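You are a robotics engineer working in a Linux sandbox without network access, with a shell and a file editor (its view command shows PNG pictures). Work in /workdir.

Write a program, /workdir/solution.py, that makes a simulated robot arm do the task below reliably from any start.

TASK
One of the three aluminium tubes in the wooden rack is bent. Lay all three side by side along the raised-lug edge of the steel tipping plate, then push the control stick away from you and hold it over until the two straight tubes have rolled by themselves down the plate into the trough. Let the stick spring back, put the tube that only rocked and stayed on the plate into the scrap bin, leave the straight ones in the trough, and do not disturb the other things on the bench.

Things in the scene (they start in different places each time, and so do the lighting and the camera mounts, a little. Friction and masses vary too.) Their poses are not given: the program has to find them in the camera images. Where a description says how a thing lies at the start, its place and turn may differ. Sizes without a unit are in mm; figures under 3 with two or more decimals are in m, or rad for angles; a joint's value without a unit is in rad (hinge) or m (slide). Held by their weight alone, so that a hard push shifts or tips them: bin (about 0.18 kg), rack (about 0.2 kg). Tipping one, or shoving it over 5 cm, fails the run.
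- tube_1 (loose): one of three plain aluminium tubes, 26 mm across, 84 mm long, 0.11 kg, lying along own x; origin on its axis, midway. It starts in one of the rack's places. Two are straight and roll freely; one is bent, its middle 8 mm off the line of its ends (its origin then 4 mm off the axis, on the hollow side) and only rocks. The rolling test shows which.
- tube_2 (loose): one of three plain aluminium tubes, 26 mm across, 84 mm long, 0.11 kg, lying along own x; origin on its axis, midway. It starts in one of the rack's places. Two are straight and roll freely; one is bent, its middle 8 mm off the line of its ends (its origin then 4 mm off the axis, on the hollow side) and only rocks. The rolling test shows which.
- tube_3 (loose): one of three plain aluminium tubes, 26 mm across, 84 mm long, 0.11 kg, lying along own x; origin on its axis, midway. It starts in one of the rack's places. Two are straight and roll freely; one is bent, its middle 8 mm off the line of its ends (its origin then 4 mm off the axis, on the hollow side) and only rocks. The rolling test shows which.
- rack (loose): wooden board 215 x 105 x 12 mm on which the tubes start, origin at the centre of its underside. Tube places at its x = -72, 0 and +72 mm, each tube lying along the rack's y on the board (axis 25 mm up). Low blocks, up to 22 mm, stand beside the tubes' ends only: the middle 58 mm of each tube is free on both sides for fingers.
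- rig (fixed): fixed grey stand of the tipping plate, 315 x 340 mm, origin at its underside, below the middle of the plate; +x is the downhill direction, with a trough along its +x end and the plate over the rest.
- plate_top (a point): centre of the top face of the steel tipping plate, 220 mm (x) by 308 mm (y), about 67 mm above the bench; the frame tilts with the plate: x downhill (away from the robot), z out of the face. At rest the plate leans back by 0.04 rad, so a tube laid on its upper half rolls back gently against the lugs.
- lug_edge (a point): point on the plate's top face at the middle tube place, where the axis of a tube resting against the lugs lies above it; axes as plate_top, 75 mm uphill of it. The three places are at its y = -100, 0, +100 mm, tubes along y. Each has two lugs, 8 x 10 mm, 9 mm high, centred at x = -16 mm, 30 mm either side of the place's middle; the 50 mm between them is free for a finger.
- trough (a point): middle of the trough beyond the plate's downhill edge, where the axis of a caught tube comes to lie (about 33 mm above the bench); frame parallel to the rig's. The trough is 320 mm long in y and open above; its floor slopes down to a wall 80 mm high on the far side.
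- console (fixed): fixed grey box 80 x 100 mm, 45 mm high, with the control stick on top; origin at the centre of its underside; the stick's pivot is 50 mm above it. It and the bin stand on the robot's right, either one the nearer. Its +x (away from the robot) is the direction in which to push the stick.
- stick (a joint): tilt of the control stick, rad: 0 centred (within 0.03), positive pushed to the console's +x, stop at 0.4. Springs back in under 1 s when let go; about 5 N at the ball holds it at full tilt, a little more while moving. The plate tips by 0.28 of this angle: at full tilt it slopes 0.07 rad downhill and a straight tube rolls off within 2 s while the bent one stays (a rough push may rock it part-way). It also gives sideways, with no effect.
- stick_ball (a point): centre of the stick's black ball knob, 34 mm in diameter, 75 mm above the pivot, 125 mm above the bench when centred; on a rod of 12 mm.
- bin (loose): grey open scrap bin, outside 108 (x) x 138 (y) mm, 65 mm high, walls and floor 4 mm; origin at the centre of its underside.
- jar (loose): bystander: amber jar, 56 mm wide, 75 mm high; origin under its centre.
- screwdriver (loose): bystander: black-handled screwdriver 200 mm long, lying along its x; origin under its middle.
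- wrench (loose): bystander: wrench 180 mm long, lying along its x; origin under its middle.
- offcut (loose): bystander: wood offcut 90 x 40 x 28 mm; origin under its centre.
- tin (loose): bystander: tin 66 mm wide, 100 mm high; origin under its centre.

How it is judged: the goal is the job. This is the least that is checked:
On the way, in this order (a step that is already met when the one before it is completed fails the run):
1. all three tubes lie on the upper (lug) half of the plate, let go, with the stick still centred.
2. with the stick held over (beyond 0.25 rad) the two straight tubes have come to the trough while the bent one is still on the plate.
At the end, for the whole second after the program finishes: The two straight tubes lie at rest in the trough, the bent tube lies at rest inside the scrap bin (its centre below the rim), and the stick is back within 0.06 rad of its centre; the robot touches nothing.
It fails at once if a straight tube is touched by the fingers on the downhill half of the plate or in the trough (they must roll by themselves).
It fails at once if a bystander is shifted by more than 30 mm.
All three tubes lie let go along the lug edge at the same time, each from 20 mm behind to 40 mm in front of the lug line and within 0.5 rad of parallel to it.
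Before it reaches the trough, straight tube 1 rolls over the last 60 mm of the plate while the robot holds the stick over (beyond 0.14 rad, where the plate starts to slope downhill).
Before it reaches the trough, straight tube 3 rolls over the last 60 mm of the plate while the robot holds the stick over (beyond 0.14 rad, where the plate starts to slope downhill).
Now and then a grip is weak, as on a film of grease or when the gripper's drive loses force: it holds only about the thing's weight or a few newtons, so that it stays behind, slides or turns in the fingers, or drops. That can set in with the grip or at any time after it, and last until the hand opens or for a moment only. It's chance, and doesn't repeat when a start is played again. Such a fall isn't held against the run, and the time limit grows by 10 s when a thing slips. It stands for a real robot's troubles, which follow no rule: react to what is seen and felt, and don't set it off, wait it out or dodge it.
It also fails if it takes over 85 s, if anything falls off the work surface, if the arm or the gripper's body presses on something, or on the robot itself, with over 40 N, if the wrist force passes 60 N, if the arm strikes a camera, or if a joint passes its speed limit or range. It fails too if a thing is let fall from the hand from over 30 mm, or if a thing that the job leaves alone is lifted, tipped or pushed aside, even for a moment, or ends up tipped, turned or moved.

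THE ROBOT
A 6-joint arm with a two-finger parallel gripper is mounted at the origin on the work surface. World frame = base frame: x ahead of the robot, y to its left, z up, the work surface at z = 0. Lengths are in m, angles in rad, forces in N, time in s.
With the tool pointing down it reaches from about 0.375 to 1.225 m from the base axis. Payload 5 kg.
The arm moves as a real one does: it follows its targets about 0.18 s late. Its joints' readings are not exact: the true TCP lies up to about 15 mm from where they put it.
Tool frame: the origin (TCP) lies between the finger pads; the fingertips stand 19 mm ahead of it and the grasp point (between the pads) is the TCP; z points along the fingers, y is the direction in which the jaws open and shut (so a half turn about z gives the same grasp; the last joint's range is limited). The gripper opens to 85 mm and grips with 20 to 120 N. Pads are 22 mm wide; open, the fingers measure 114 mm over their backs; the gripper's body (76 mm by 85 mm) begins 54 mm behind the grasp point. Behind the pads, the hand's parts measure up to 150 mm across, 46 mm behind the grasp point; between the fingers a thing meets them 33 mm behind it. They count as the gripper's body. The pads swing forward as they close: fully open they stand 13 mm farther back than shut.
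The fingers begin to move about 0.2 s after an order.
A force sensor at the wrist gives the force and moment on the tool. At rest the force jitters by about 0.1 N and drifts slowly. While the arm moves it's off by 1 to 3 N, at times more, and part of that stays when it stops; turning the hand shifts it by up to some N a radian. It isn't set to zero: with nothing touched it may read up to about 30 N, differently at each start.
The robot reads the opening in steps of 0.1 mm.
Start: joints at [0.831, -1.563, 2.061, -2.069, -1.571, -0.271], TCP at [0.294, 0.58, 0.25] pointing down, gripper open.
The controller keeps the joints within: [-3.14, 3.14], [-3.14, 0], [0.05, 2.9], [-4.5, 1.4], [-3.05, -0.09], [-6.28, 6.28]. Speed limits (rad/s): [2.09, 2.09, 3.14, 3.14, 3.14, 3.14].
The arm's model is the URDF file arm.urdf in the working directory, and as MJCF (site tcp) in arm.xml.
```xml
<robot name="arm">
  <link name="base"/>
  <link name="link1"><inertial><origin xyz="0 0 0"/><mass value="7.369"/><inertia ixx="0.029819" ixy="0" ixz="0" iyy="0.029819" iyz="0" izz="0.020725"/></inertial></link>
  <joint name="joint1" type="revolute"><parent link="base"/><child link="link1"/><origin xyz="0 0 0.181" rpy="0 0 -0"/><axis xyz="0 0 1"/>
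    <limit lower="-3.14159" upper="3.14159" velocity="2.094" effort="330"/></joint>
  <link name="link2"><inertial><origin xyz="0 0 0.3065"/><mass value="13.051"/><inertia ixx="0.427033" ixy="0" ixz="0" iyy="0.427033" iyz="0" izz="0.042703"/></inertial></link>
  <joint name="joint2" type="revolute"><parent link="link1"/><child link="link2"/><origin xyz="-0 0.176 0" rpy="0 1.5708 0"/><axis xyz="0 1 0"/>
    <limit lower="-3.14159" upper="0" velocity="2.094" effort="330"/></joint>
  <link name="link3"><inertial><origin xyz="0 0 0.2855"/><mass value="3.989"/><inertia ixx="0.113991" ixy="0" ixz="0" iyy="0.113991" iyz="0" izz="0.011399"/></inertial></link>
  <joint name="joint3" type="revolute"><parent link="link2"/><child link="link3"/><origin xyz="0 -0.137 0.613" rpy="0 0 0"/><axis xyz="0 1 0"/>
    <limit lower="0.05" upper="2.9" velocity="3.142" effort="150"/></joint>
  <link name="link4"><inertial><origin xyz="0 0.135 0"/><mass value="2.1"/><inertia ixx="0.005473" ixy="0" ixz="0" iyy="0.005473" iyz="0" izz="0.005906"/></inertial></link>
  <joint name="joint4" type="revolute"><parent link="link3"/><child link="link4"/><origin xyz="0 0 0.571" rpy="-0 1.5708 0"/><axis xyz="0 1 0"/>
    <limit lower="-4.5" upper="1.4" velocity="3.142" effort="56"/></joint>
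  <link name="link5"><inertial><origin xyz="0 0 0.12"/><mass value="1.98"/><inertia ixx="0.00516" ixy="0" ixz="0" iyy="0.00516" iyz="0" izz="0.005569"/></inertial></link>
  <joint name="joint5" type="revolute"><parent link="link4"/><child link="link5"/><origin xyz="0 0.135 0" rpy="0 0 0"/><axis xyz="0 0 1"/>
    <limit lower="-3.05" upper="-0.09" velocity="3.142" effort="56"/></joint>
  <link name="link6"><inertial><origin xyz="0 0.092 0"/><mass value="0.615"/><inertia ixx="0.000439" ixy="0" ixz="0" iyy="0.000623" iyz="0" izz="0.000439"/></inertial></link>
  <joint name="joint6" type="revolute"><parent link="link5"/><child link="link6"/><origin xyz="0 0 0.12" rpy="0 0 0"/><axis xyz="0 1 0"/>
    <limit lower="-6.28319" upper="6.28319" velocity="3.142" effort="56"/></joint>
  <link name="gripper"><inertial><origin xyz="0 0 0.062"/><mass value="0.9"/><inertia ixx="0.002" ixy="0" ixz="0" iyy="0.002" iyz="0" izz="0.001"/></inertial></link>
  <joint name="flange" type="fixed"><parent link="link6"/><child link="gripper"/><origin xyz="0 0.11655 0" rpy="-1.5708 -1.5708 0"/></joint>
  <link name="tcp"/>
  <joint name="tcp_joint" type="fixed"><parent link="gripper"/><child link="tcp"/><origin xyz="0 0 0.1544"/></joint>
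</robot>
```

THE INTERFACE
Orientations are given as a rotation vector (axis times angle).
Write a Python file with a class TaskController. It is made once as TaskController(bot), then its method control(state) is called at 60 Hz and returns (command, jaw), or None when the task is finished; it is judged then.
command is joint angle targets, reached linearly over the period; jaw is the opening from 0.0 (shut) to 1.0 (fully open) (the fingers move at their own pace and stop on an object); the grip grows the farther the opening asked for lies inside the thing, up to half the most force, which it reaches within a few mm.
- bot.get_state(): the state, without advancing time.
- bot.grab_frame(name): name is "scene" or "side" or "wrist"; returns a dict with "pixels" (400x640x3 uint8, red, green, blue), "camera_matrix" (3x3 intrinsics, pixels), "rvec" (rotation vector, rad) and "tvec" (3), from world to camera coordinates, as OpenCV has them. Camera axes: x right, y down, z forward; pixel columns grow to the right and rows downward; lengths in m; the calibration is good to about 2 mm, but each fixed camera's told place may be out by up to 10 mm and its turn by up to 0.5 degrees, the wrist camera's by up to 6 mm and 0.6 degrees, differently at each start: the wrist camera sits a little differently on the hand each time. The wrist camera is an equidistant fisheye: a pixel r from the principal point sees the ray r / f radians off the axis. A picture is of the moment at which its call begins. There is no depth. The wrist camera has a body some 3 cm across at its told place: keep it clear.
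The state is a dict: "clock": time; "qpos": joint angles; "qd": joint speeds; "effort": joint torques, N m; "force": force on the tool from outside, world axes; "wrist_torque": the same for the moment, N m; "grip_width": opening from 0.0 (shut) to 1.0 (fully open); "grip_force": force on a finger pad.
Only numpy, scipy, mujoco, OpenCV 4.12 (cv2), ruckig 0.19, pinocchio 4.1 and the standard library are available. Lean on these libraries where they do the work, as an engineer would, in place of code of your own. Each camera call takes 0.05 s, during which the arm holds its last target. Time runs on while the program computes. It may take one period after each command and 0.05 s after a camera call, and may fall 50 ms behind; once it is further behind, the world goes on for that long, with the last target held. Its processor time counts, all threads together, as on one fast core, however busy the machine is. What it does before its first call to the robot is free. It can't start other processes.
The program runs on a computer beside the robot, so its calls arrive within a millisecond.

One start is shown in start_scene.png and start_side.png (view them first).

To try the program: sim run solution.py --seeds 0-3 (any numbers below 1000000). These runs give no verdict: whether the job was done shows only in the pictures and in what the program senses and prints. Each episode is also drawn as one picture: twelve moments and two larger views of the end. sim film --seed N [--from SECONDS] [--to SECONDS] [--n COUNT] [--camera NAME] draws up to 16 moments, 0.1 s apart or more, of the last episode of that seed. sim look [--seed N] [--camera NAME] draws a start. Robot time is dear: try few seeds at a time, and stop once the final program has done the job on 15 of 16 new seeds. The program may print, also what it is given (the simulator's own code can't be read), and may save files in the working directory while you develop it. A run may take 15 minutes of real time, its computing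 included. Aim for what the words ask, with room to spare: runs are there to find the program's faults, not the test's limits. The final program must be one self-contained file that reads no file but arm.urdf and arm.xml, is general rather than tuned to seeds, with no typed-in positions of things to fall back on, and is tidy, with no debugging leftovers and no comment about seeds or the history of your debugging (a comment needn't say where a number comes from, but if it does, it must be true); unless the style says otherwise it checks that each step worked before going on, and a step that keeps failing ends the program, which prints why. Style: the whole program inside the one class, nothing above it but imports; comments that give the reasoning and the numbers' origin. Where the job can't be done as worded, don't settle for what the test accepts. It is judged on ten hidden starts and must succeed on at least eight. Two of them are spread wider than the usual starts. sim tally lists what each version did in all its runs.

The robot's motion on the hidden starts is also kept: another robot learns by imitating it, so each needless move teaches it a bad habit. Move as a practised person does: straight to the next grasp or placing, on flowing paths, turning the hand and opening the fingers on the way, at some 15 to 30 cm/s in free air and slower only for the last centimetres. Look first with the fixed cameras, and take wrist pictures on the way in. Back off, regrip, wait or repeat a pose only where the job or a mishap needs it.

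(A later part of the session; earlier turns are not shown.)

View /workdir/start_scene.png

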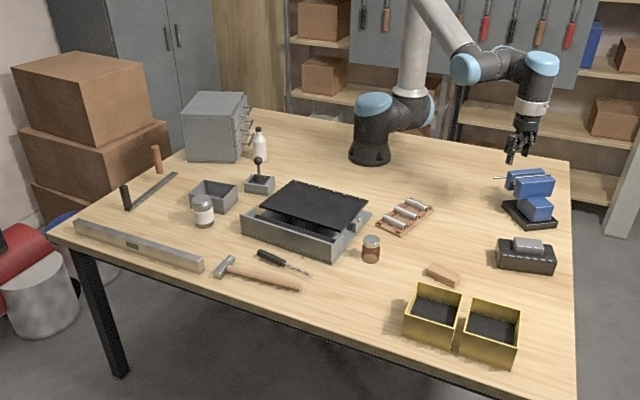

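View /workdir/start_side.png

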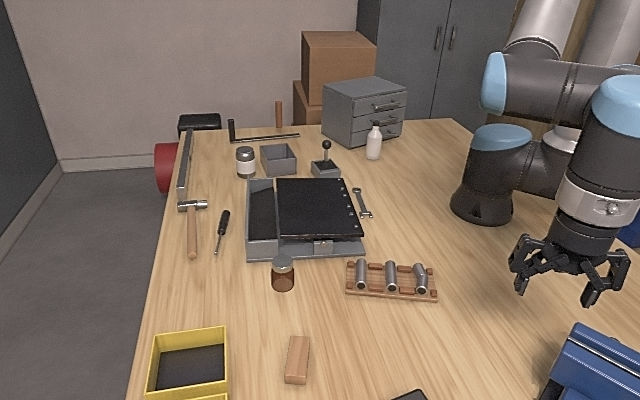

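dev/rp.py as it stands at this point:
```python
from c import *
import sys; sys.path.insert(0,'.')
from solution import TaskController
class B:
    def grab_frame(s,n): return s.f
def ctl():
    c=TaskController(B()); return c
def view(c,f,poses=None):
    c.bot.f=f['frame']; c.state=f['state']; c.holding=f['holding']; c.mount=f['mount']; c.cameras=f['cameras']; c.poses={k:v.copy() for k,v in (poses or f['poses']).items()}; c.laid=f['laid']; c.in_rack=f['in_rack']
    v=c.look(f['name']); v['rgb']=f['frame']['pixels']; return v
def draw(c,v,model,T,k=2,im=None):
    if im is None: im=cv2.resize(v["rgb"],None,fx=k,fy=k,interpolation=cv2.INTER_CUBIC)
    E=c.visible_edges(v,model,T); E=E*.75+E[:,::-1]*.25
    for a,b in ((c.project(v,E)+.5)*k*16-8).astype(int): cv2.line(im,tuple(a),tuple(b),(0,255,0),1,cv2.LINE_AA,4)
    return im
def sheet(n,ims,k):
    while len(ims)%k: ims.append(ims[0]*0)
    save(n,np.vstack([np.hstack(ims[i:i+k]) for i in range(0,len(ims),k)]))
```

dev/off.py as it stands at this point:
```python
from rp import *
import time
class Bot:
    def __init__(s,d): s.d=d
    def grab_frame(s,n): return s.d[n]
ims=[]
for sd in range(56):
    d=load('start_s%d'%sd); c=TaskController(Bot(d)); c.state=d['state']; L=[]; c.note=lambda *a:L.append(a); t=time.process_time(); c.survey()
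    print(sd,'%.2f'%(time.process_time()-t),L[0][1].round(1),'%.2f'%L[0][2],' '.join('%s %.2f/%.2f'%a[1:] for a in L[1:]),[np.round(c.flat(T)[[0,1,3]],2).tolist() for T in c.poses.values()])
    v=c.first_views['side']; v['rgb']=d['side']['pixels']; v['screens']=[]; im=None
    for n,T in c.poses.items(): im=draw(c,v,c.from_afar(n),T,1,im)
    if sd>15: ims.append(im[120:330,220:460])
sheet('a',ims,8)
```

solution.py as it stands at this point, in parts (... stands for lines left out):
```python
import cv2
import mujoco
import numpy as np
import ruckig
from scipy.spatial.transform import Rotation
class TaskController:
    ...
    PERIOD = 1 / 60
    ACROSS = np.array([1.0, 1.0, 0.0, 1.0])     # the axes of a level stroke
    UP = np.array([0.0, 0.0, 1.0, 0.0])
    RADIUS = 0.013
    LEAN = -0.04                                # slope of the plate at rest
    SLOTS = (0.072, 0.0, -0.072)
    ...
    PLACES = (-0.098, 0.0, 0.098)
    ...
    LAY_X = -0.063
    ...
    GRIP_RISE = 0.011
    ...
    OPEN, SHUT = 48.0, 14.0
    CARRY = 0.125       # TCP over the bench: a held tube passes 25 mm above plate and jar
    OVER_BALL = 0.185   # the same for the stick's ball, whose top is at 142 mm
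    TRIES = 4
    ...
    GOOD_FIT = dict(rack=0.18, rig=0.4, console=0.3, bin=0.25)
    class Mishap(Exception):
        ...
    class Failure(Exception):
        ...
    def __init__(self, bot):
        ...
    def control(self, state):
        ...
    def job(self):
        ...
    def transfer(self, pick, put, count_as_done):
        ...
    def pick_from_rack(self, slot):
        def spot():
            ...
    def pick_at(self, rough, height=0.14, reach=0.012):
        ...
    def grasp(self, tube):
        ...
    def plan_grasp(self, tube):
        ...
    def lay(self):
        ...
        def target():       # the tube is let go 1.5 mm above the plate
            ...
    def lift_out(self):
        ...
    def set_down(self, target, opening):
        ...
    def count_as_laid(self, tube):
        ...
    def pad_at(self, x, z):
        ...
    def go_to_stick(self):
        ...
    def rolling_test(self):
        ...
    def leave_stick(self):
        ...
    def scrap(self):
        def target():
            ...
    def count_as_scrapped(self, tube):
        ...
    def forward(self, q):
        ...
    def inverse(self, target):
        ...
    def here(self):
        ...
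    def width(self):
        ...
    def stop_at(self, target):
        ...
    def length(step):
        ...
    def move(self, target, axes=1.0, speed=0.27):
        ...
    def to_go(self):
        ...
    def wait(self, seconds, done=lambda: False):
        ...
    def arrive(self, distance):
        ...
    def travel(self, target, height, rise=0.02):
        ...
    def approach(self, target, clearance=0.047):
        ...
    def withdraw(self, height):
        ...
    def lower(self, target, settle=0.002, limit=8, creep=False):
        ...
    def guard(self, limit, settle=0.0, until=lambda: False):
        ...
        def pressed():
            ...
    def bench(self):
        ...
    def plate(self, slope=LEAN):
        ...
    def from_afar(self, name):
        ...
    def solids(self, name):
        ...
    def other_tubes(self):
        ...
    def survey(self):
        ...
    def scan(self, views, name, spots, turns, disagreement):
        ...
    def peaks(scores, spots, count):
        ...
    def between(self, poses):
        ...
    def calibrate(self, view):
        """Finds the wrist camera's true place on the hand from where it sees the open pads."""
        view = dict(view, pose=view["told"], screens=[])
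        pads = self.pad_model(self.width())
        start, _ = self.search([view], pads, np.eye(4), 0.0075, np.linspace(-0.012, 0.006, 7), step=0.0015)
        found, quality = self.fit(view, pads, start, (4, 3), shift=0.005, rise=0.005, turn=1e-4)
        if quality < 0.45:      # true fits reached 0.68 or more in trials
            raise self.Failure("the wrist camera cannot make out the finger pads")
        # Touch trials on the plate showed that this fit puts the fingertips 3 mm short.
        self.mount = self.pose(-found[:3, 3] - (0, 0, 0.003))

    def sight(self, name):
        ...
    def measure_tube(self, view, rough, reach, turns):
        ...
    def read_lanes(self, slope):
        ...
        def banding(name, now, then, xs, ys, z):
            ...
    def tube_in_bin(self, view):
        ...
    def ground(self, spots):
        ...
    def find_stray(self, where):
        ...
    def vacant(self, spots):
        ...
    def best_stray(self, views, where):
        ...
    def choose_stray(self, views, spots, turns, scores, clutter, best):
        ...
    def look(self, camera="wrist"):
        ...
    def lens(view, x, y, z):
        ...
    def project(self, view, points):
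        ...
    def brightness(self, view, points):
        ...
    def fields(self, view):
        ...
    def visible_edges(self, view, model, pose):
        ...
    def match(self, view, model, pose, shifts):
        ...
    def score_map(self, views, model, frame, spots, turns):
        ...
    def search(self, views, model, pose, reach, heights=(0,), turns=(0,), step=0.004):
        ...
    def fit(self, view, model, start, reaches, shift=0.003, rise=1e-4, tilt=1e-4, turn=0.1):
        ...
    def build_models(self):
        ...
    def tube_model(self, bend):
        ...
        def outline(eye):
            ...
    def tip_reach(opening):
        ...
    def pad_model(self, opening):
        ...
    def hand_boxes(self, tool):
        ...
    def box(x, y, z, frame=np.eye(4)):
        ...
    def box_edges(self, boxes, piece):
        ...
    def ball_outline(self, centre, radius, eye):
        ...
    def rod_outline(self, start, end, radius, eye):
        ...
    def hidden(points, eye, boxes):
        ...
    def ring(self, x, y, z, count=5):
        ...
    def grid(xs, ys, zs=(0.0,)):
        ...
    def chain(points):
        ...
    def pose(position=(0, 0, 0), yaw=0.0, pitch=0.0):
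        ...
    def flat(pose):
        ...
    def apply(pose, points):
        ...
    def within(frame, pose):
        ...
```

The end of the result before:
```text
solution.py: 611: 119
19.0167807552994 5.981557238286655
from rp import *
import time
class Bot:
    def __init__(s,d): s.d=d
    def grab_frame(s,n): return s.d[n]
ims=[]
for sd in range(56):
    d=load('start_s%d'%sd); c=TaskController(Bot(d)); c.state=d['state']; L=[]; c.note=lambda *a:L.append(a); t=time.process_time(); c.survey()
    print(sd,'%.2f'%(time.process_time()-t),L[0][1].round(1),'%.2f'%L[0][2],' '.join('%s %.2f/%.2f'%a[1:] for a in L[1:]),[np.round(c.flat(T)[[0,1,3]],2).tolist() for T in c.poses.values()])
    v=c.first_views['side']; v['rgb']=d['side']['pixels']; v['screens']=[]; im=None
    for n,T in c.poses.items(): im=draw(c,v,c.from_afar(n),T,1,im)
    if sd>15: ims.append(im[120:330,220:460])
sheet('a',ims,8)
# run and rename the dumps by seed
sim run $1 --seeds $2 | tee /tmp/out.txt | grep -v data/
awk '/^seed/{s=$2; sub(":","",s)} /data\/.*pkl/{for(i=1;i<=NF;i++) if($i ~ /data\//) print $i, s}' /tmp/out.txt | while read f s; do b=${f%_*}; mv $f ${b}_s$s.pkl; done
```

```bash
cd /workdir && cat dev/rp.py | head -20; sed 's#solution\.py#dev/solution_notes.py#; s#from solution import#from solution_notes import#' dev/rp.py > dev/rp2.py; sed 's/from rp import/from rp2 import/' dev/off.py > dev/off2.py; (python3 dev/off2.py 2>&1 | cut -c1-140)
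```

```bash
cd /workdir && time sim run solution.py --seeds 18,100,101,102
```

```text
from c import *
import sys; sys.path.insert(0,'.')
from solution import TaskController
class B:
    def grab_frame(s,n): return s.f
def ctl():
    c=TaskController(B()); return c
def view(c,f,poses=None):
    c.bot.f=f['frame']; c.state=f['state']; c.holding=f['holding']; c.mount=f['mount']; c.cameras=f['cameras']; c.poses={k:v.copy() for k,v in (poses or f['poses']).items()}; c.laid=f['laid']; c.in_rack=f['in_rack']
    v=c.look(f['name']); v['rgb']=f['frame']['pixels']; return v
def draw(c,v,model,T,k=2,im=None):
    if im is None: im=cv2.resize(v["rgb"],None,fx=k,fy=k,interpolation=cv2.INTER_CUBIC)
    E=c.visible_edges(v,model,T); E=E*.75+E[:,::-1]*.25
    for a,b in ((c.project(v,E)+.5)*k*16-8).astype(int): cv2.line(im,tuple(a),tuple(b),(0,255,0),1,cv2.LINE_AA,4)
    return im
def sheet(n,ims,k):
    while len(ims)%k: ims.append(ims[0]*0)
    save(n,np.vstack([np.hstack(ims[i:i+k]) for i in range(0,len(ims),k)]))
0 3.22 [-3.9  2.1 -4.5] 0.75 rig 1.12/0.00 rack 0.76/0.40 bin 1.12/0.43 console 0.95/0.32 [[0.49, -0.02, -0.1], [0.39, 0.33, -0.07], [0.32, 
1 2.46 [-3.  -4.  -3.5] 0.82 rig 1.24/0.88 rack 0.94/0.52 bin 1.25/0.00 console 0.93/0.37 [[0.55, 0.03, 0.1], [0.45, 0.35, 0.43], [0.59, -0.
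2 2.77 [-5.   0.8 -1.3] 0.72 rig 1.27/0.82 rack 0.89/0.49 bin 1.30/0.55 console 1.00/0.42 [[0.55, 0.01, -0.08], [0.49, 0.3, -0.02], [0.59, -
3 2.94 [-0.   0.3 -5. ] 0.72 rig 1.28/0.76 rack 0.80/0.45 bin 1.22/0.65 console 0.94/0.35 [[0.52, 0.04, 0.01], [0.39, 0.32, 0.09], [0.57, -0
4 2.53 [0.1 0.2 2.6] 0.79 rig 1.14/0.65 rack 0.81/0.50 bin 0.98/0.39 console 0.90/0.27 [[0.52, 0.06, -0.08], [0.44, 0.4, -0.29], [0.41, -0.2
5 2.38 [3.7 1.5 1.3] 0.69 rig 1.27/0.81 rack 0.83/0.44 bin 1.17/0.43 console 0.90/0.31 [[0.51, -0.0, -0.04], [0.5, 0.37, -0.19], [0.41, -0.4
6 2.27 [-0.5  1.9 -6.7] 0.77 rig 1.22/0.71 rack 0.81/0.47 bin 1.38/0.00 console 0.96/0.39 [[0.54, 0.01, -0.03], [0.47, 0.32, -0.1], [0.58, -
7 3.01 [-0.8 -1.5 -3.7] 0.74 rig 1.21/0.81 rack 0.88/0.56 bin 1.07/0.44 console 0.87/0.33 [[0.52, -0.03, -0.05], [0.51, 0.39, -0.13], [0.41,
8 2.96 [-1.5 -2.2 -5.6] 0.77 rig 1.14/0.64 rack 0.80/0.40 bin 1.09/0.35 console 0.67/0.23 [[0.51, -0.05, 0.05], [0.43, 0.26, -0.39], [0.55, 
9 2.56 [-0.7  2.5 -3.5] 0.76 rig 1.03/0.70 rack 0.76/0.47 bin 1.02/0.40 console 0.96/0.31 [[0.51, 0.06, 0.06], [0.43, 0.42, 0.37], [0.43, -0
10 2.27 [-4.3 -3.6  0.1] 0.83 rig 0.91/0.65 rack 0.82/0.47 bin 0.97/0.00 console 0.78/0.24 [[0.54, 0.09, -0.07], [0.49, 0.41, 0.04], [0.43, 
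11 2.83 [-5.2  1.5 -2.2] 0.81 rig 1.18/0.67 rack 0.77/0.47 bin 1.12/0.48 console 0.89/0.28 [[0.51, -0.06, -0.09], [0.46, 0.25, -0.08], [0.38
12 2.48 [ 1.8 -0.4 -6.5] 0.76 rig 1.23/0.81 rack 0.94/0.57 bin 1.12/0.58 console 1.01/0.33 [[0.55, 0.03, -0.06], [0.59, 0.32, -0.27], [0.58,
13 2.41 [-0.8  3.  -4.3] 0.70 rig 1.21/0.90 rack 0.85/0.45 bin 1.41/0.42 console 1.10/0.37 [[0.55, 0.04, -0.05], [0.41, 0.32, -0.19], [0.65,
14 2.49 [-3.   1.4 -3.7] 0.74 rig 1.08/0.67 rack 0.78/0.49 bin 1.25/0.55 console 0.93/0.39 [[0.53, -0.01, 0.08], [0.48, 0.39, 0.11], [0.59, 
15 3.12 [ 0.7 -5.4 -6.1] 0.74 rig 1.23/0.73 rack 0.93/0.56 bin 1.31/0.54 console 0.99/0.40 [[0.54, -0.02, -0.09], [0.43, 0.27, -0.17], [0.4,
16 3.12 [-3.2 -1.  -4.2] 0.77 rig 1.23/0.96 rack 0.92/0.53 bin 1.24/0.43 console 0.80/0.33 [[0.51, -0.03, -0.03], [0.42, 0.24, -0.13], [0.55
17 2.90 [ 2.9 -1.  -5.4] 0.68 rig 1.20/0.71 rack 0.72/0.43 bin 1.29/0.52 console 0.89/0.39 [[0.54, -0.07, -0.03], [0.43, 0.29, 0.17], [0.6, 
18 2.90 [-3.3  0.7 -8.3] 0.80 rig 1.18/0.62 rack 0.81/0.44 bin 1.18/0.00 console 0.84/0.29 [[0.55, -0.02, -0.09], [0.57, 0.26, 0.19], [0.42,
19 2.50 [-1.5 -3.1 -1.2] 0.74 rig 1.32/0.68 rack 0.89/0.48 bin 1.31/0.00 console 1.02/0.35 [[0.5, 0.06, -0.08], [0.41, 0.39, -0.1], [0.52, -
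20 2.45 [-0.2  0.4 -4.4] 0.74 rig 1.28/0.82 rack 0.88/0.52 bin 1.31/0.00 console 1.00/0.26 [[0.53, 0.0, 0.0], [0.44, 0.4, 0.57], [0.4, -0.37
21 3.04 [ 1.5  0.1 -4.6] 0.71 rig 1.23/0.77 rack 0.87/0.47 bin 1.08/0.46 console 0.90/0.38 [[0.5, -0.06, -0.09], [0.39, 0.28, -0.25], [0.57,
22 3.41 [-3.   0.9 -0.4] 0.73 rig 1.02/0.65 rack 0.80/0.45 bin 0.95/0.47 console 0.59/0.32 [[0.48, -0.09, 0.03], [0.5, 0.35, 0.08], [0.51, -
23 2.94 [-1.2  0.4 -9.2] 0.77 rig 1.24/0.77 rack 0.95/0.57 bin 1.11/0.49 console 1.07/0.38 [[0.5, 0.0, -0.08], [0.46, 0.28, -0.24], [0.38, -
24 3.12 [ 3.5 -4.4  0.3] 0.76 rig 1.38/0.88 rack 0.86/0.46 bin 1.19/0.56 console 1.04/0.44 [[0.54, -0.06, 0.0], [0.44, 0.37, -0.26], [0.63, 
25 2.76 [-3.1 -3.5 -2.9] 0.76 rig 1.13/0.70 rack 0.79/0.48 bin 1.16/0.49 console 0.92/0.29 [[0.51, -0.09, -0.03], [0.42, 0.42, 0.02], [0.37,
26 2.34 [-4.4 -1.3 -6.1] 0.81 rig 1.25/0.77 rack 0.80/0.50 bin 1.25/0.51 console 1.06/0.25 [[0.51, 0.07, 0.05], [0.46, 0.34, 0.19], [0.42, -
27 2.60 [-0.4  3.5 -1.5] 0.79 rig 1.25/0.73 rack 0.80/0.45 bin 1.25/0.50 console 1.04/0.41 [[0.53, 0.05, -0.04], [0.43, 0.36, 0.38], [0.62, 
28 2.31 [ 2.  -2.6  0.9] 0.76 rig 1.20/0.73 rack 0.77/0.59 bin 1.29/0.00 console 1.03/0.29 [[0.52, 0.14, -0.1], [0.42, 0.41, 0.1], [0.36, -0
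29 2.78 [-4.   0.8 -5.1] 0.75 rig 1.18/0.65 rack 0.70/0.43 bin 1.02/0.00 console 0.85/0.33 [[0.54, -0.08, -0.05], [0.56, 0.3, -0.3], [0.38, 
30 2.74 [-4.   0.3 -0.2] 0.80 rig 1.34/0.92 rack 0.87/0.48 bin 1.27/0.40 console 1.06/0.27 [[0.53, -0.04, 0.02], [0.52, 0.31, 0.01], [0.42, 
31 2.28 [ 2.8  4.  -3.8] 0.80 rig 1.27/0.66 rack 0.76/0.49 bin 1.08/0.00 console 0.95/0.26 [[0.52, 0.07, -0.0], [0.45, 0.39, 0.35], [0.43, -
32 2.61 [ 0.6 -0.8 -4. ] 0.67 rig 1.22/0.80 rack 0.82/0.48 bin 1.22/0.51 console 0.98/0.40 [[0.49, 0.01, -0.04], [0.44, 0.42, 0.05], [0.41, 
33 3.07 [ 5.2  0.1 -2.4] 0.81 rig 0.99/0.61 rack 0.75/0.38 bin 0.93/0.39 console 0.78/0.31 [[0.51, -0.03, -0.06], [0.46, 0.35, -0.05], [0.4,
34 2.46 [-4.  -2.4 -1.9] 0.75 rig 1.02/0.67 rack 0.73/0.43 bin 1.07/0.42 console 0.86/0.30 [[0.52, 0.05, 0.03], [0.45, 0.45, 0.06], [0.58, -
35 2.44 [-4.6  1.3  1.3] 0.81 rig 1.27/0.81 rack 0.84/0.55 bin 1.23/0.47 console 0.91/0.36 [[0.5, -0.05, 0.09], [0.51, 0.4, 0.36], [0.35, -0
36 2.96 [-0.2  2.3  0.7] 0.80 rig 1.25/0.89 rack 0.83/0.47 bin 1.27/0.52 console 0.91/0.41 [[0.53, -0.04, -0.02], [0.38, 0.29, -0.01], [0.32
37 2.73 [-2.7 -1.4  1.6] 0.70 rig 1.07/0.76 rack 0.70/0.40 bin 1.24/0.58 console 0.98/0.39 [[0.55, 0.03, 0.04], [0.42, 0.42, 0.27], [0.61, -
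38 2.84 [-2.9  0.9 -5.6] 0.72 rig 1.14/0.82 rack 0.85/0.44 bin 1.30/0.54 console 0.83/0.41 [[0.53, -0.01, 0.03], [0.43, 0.36, -0.13], [0.57,
39 3.01 [ 1.6  2.7 -2.3] 0.78 rig 1.03/0.65 rack 0.79/0.47 bin 1.03/0.49 console 0.66/0.34 [[0.54, -0.1, -0.04], [0.43, 0.23, -0.42], [0.56,
40 3.00 [-2.2 -3.8  2.4] 0.74 rig 1.25/0.76 rack 0.71/0.44 bin 1.32/0.48 console 1.05/0.39 [[0.53, -0.02, -0.09], [0.52, 0.3, -0.1], [0.34, 
41 2.64 [ 3.1 -0.2 -8.2] 0.77 rig 1.06/0.79 rack 0.71/0.44 bin 1.04/0.50 console 0.94/0.30 [[0.49, -0.03, 0.06], [0.45, 0.29, 0.31], [0.37, 
42 3.25 [-1.5 -2.4 -2.4] 0.75 rig 1.28/0.78 rack 0.86/0.52 bin 1.36/0.51 console 0.92/0.40 [[0.54, -0.07, 0.04], [0.51, 0.34, 0.12], [0.57, 
43 2.37 [ 4.  -0.1 -2.7] 0.78 rig 1.12/0.74 rack 0.74/0.47 bin 1.19/0.66 console 0.94/0.36 [[0.49, 0.05, 0.07], [0.41, 0.4, 0.1], [0.48, -0.
44 3.00 [-0.8 -3.8 -5. ] 0.73 rig 1.07/0.70 rack 0.75/0.44 bin 1.12/0.65 console 0.81/0.40 [[0.53, 0.04, 0.09], [0.44, 0.32, 0.14], [0.58, -
45 2.63 [-3.6 -0.5 -2.2] 0.83 rig 1.32/0.80 rack 0.78/0.45 bin 1.24/0.47 console 1.00/0.40 [[0.52, 0.01, 0.07], [0.39, 0.31, 0.41], [0.41, -
46 2.76 [ 2.9 -0.3 -2.1] 0.80 rig 1.08/0.67 rack 0.70/0.47 bin 1.09/0.34 console 0.83/0.28 [[0.49, 0.09, 0.03], [0.44, 0.36, 0.19], [0.53, -
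47 2.63 [ 1.6 -1.   0.2] 0.69 rig 1.16/0.68 rack 0.74/0.48 bin 0.99/0.41 console 0.66/0.32 [[0.5, -0.08, -0.09], [0.49, 0.25, 0.27], [0.52, 
48 2.73 [ 4.2 -3.5  0.5] 0.70 rig 1.21/0.76 rack 0.89/0.44 bin 1.06/0.54 console 0.78/0.37 [[0.53, -0.08, 0.04], [0.41, 0.29, -0.04], [0.57,
49 3.35 [ 2.   2.2 -2.3] 0.70 rig 1.10/0.66 rack 0.79/0.47 bin 0.87/0.47 console 0.86/0.41 [[0.53, -0.08, 0.02], [0.53, 0.29, 0.39], [0.44, 
50 2.60 [ 0.4  2.7 -1.9] 0.84 rig 1.15/0.77 rack 0.72/0.46 bin 1.11/0.45 console 0.95/0.33 [[0.5, 0.13, 0.1], [0.41, 0.43, 0.6], [0.47, -0.3
51 2.45 [ 0.4 -1.7  2.6] 0.77 rig 1.16/0.65 rack 0.79/0.52 bin 1.02/0.54 console 0.94/0.35 [[0.53, 0.08, -0.05], [0.46, 0.43, 0.41], [0.53, 
52 2.74 [-4.6 -0.6  0.9] 0.79 rig 1.24/0.88 rack 0.84/0.49 bin 1.27/0.00 console 1.00/0.26 [[0.51, 0.06, -0.1], [0.51, 0.39, 0.09], [0.37, -
53 3.28 [ 0.8 -0.9  0.2] 0.76 rig 1.32/0.99 rack 0.85/0.44 bin 1.21/0.00 console 0.87/0.36 [[0.52, -0.08, 0.09], [0.45, 0.32, -0.19], [0.38,
54 2.45 [-0.7 -3.1  1.4] 0.77 rig 1.28/0.74 rack 0.91/0.52 bin 1.25/0.00 console 1.07/0.34 [[0.48, 0.11, 0.01], [0.4, 0.38, 0.18], [0.36, -0
55 2.75 [ 2.9 -1.4 -6.1] 0.77 rig 1.04/0.65 rack 0.74/0.48 bin 0.98/0.40 console 0.80/0.32 [[0.54, -0.09, -0.05], [0.48, 0.34, 0.28], [0.61,
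```

```text
seed 18: ran (35.08 s, 0.33 s of it while the program computed)
  peaks (forces smoothed over 0.04 s; joint_speed as a share of its limit): {'wrist_N': 7.28, 'joint_speed': 0.32}
  printed:
    Done: the straight tubes rolled into the trough and the bent one is in the bin.
seed 100: ran (40.49 s, 0.84 s of it while the program computed)
  peaks (forces smoothed over 0.04 s; joint_speed as a share of its limit): {'wrist_N': 10.56, 'joint_speed': 0.32}
  printed:
    11.4 s: the tube slipped from the fingers.
    Done: the straight tubes rolled into the trough and the bent one is in the bin.
seed 101: ran (38.33 s, 0.41 s of it while the program computed)
  peaks (forces smoothed over 0.04 s; joint_speed as a share of its limit): {'wrist_N': 9.08, 'joint_speed': 0.3}
  printed:
    Done: the straight tubes rolled into the trough and the bent one is in the bin.
seed 102: ran (37.89 s, 0.44 s of it while the program computed)
  peaks (forces smoothed over 0.04 s; joint_speed as a share of its limit): {'wrist_N': 9.08, 'joint_speed': 0.32}
  printed:
    Done: the straight tubes rolled into the trough and the bent one is in the bin.
seed 18 drawn, picture: /workdir/pics/film_105_18.png
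seed 100 drawn, picture: /workdir/pics/film_105_100.png
seed 101 drawn, picture: /workdir/pics/film_105_101.png
seed 102 drawn, picture: /workdir/pics/film_105_102.png
4 run

real	2m3.760s
user	0m0.038s
sys	0m0.013s
```

View /workdir/pics/film_105_100.png

View /workdir/pics/film_105_18.png

```bash
cd /workdir && sed -i 's/# true fits reached 0.68 or more in trials/# true fits reached over 0.65 in trials/' solution.py && sed -n 605,613p solution.py
```

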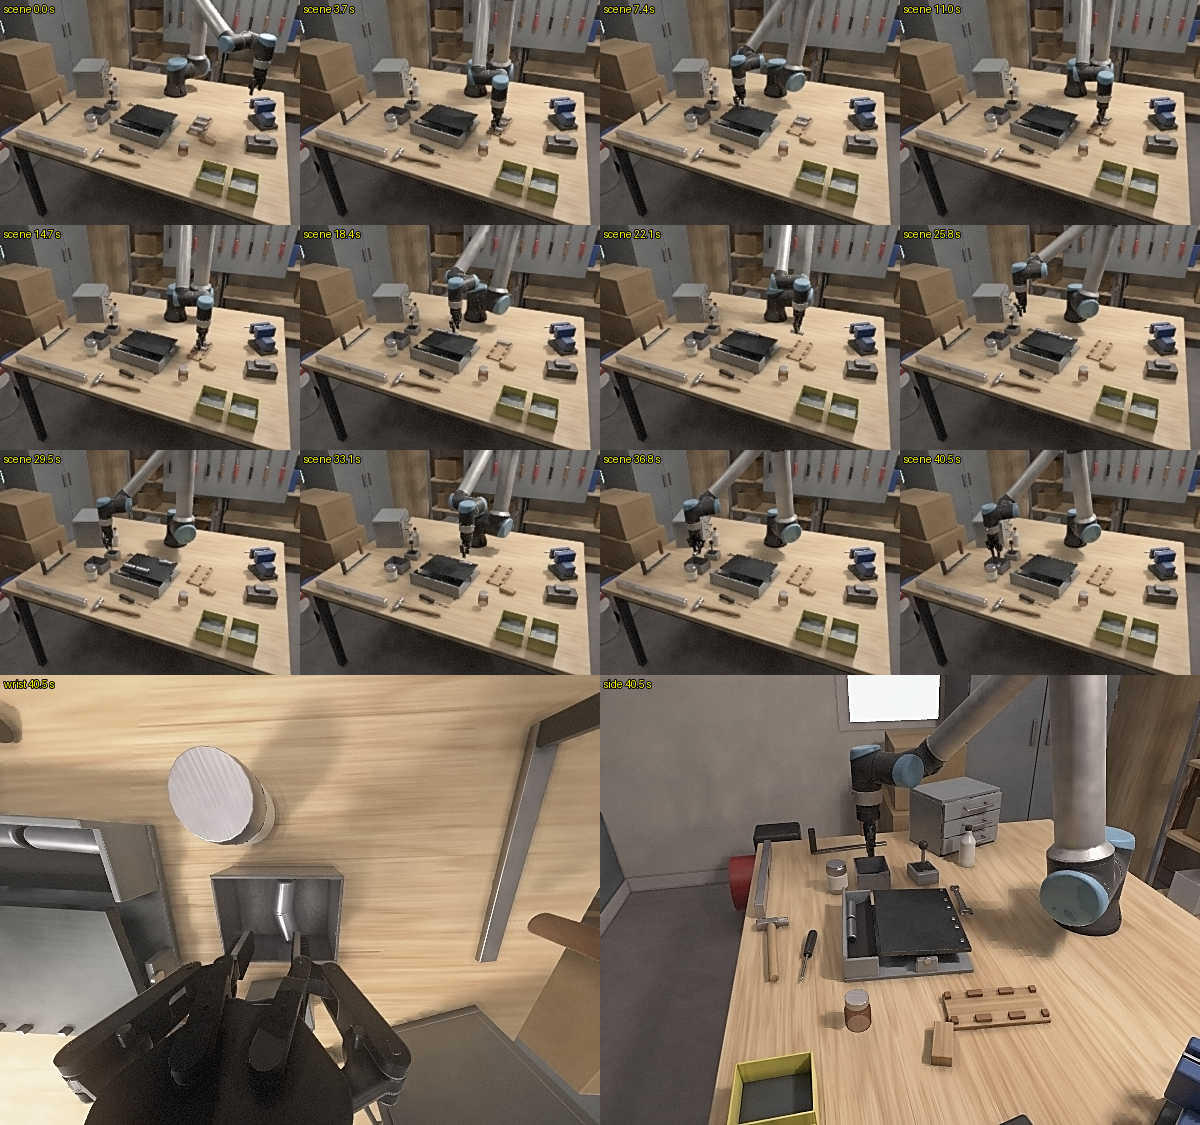

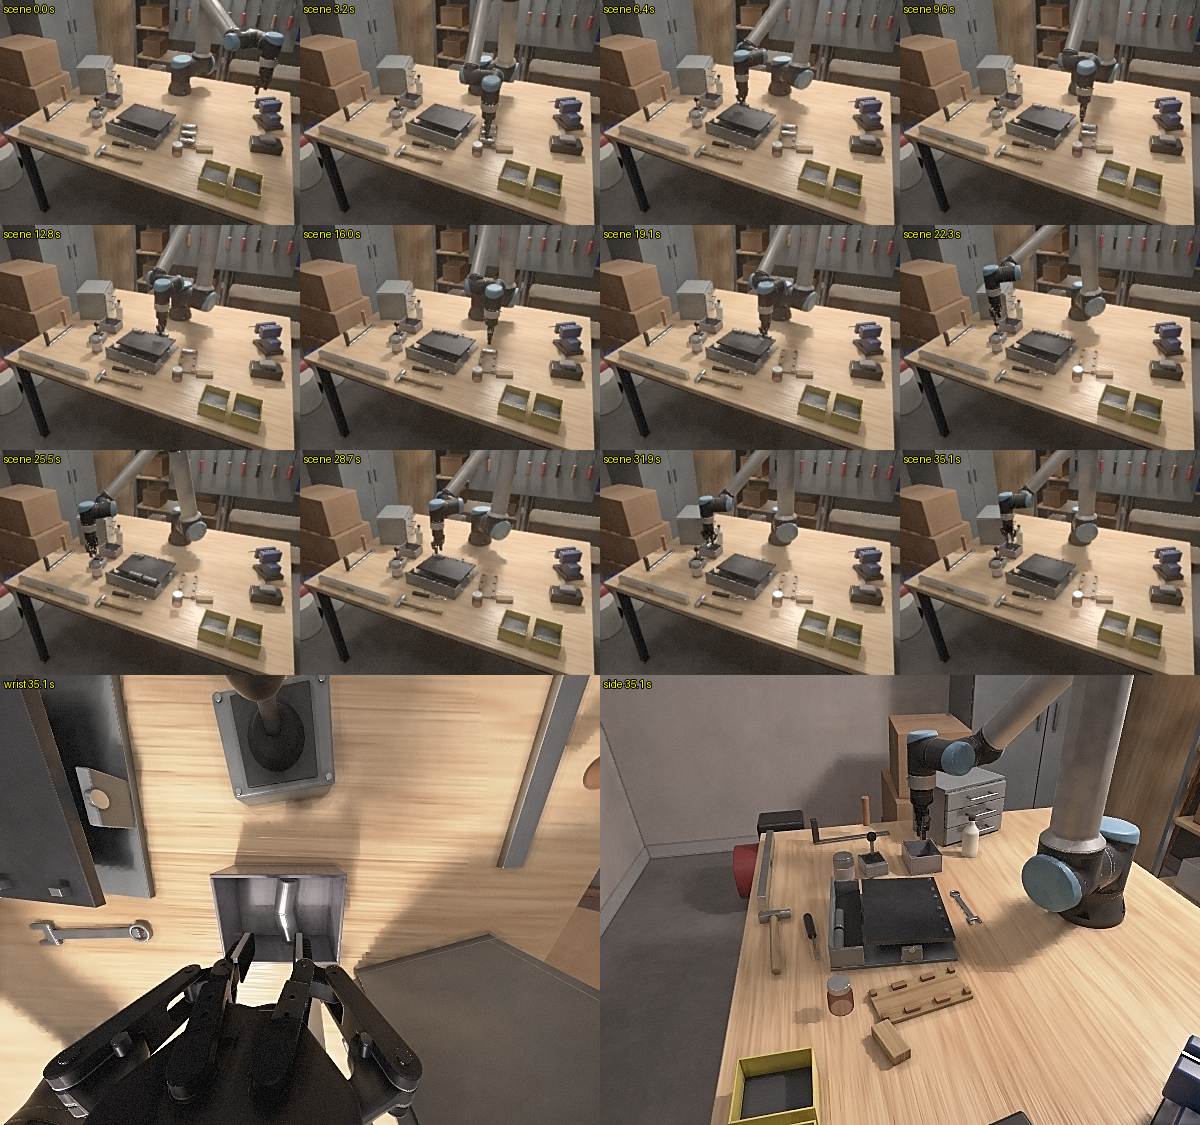

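```text
        for name in self.cameras:
            views[name] = self.look(name)
            yield
        xs = np.arange(-0.08, 0.1, 0.002)
        for place in self.PLACES:
            ys = place + np.linspace(-0.022, 0.022, 12)
            bands = np.mean([banding(name, self.plate(slope), self.plate(), xs, ys, self.RADIUS) for name in views], 0)
            if bands.max() > 0.07:
                on_plate[place] = xs[bands.argmax() + 8]    # the middle of the 32 mm that were summed
```

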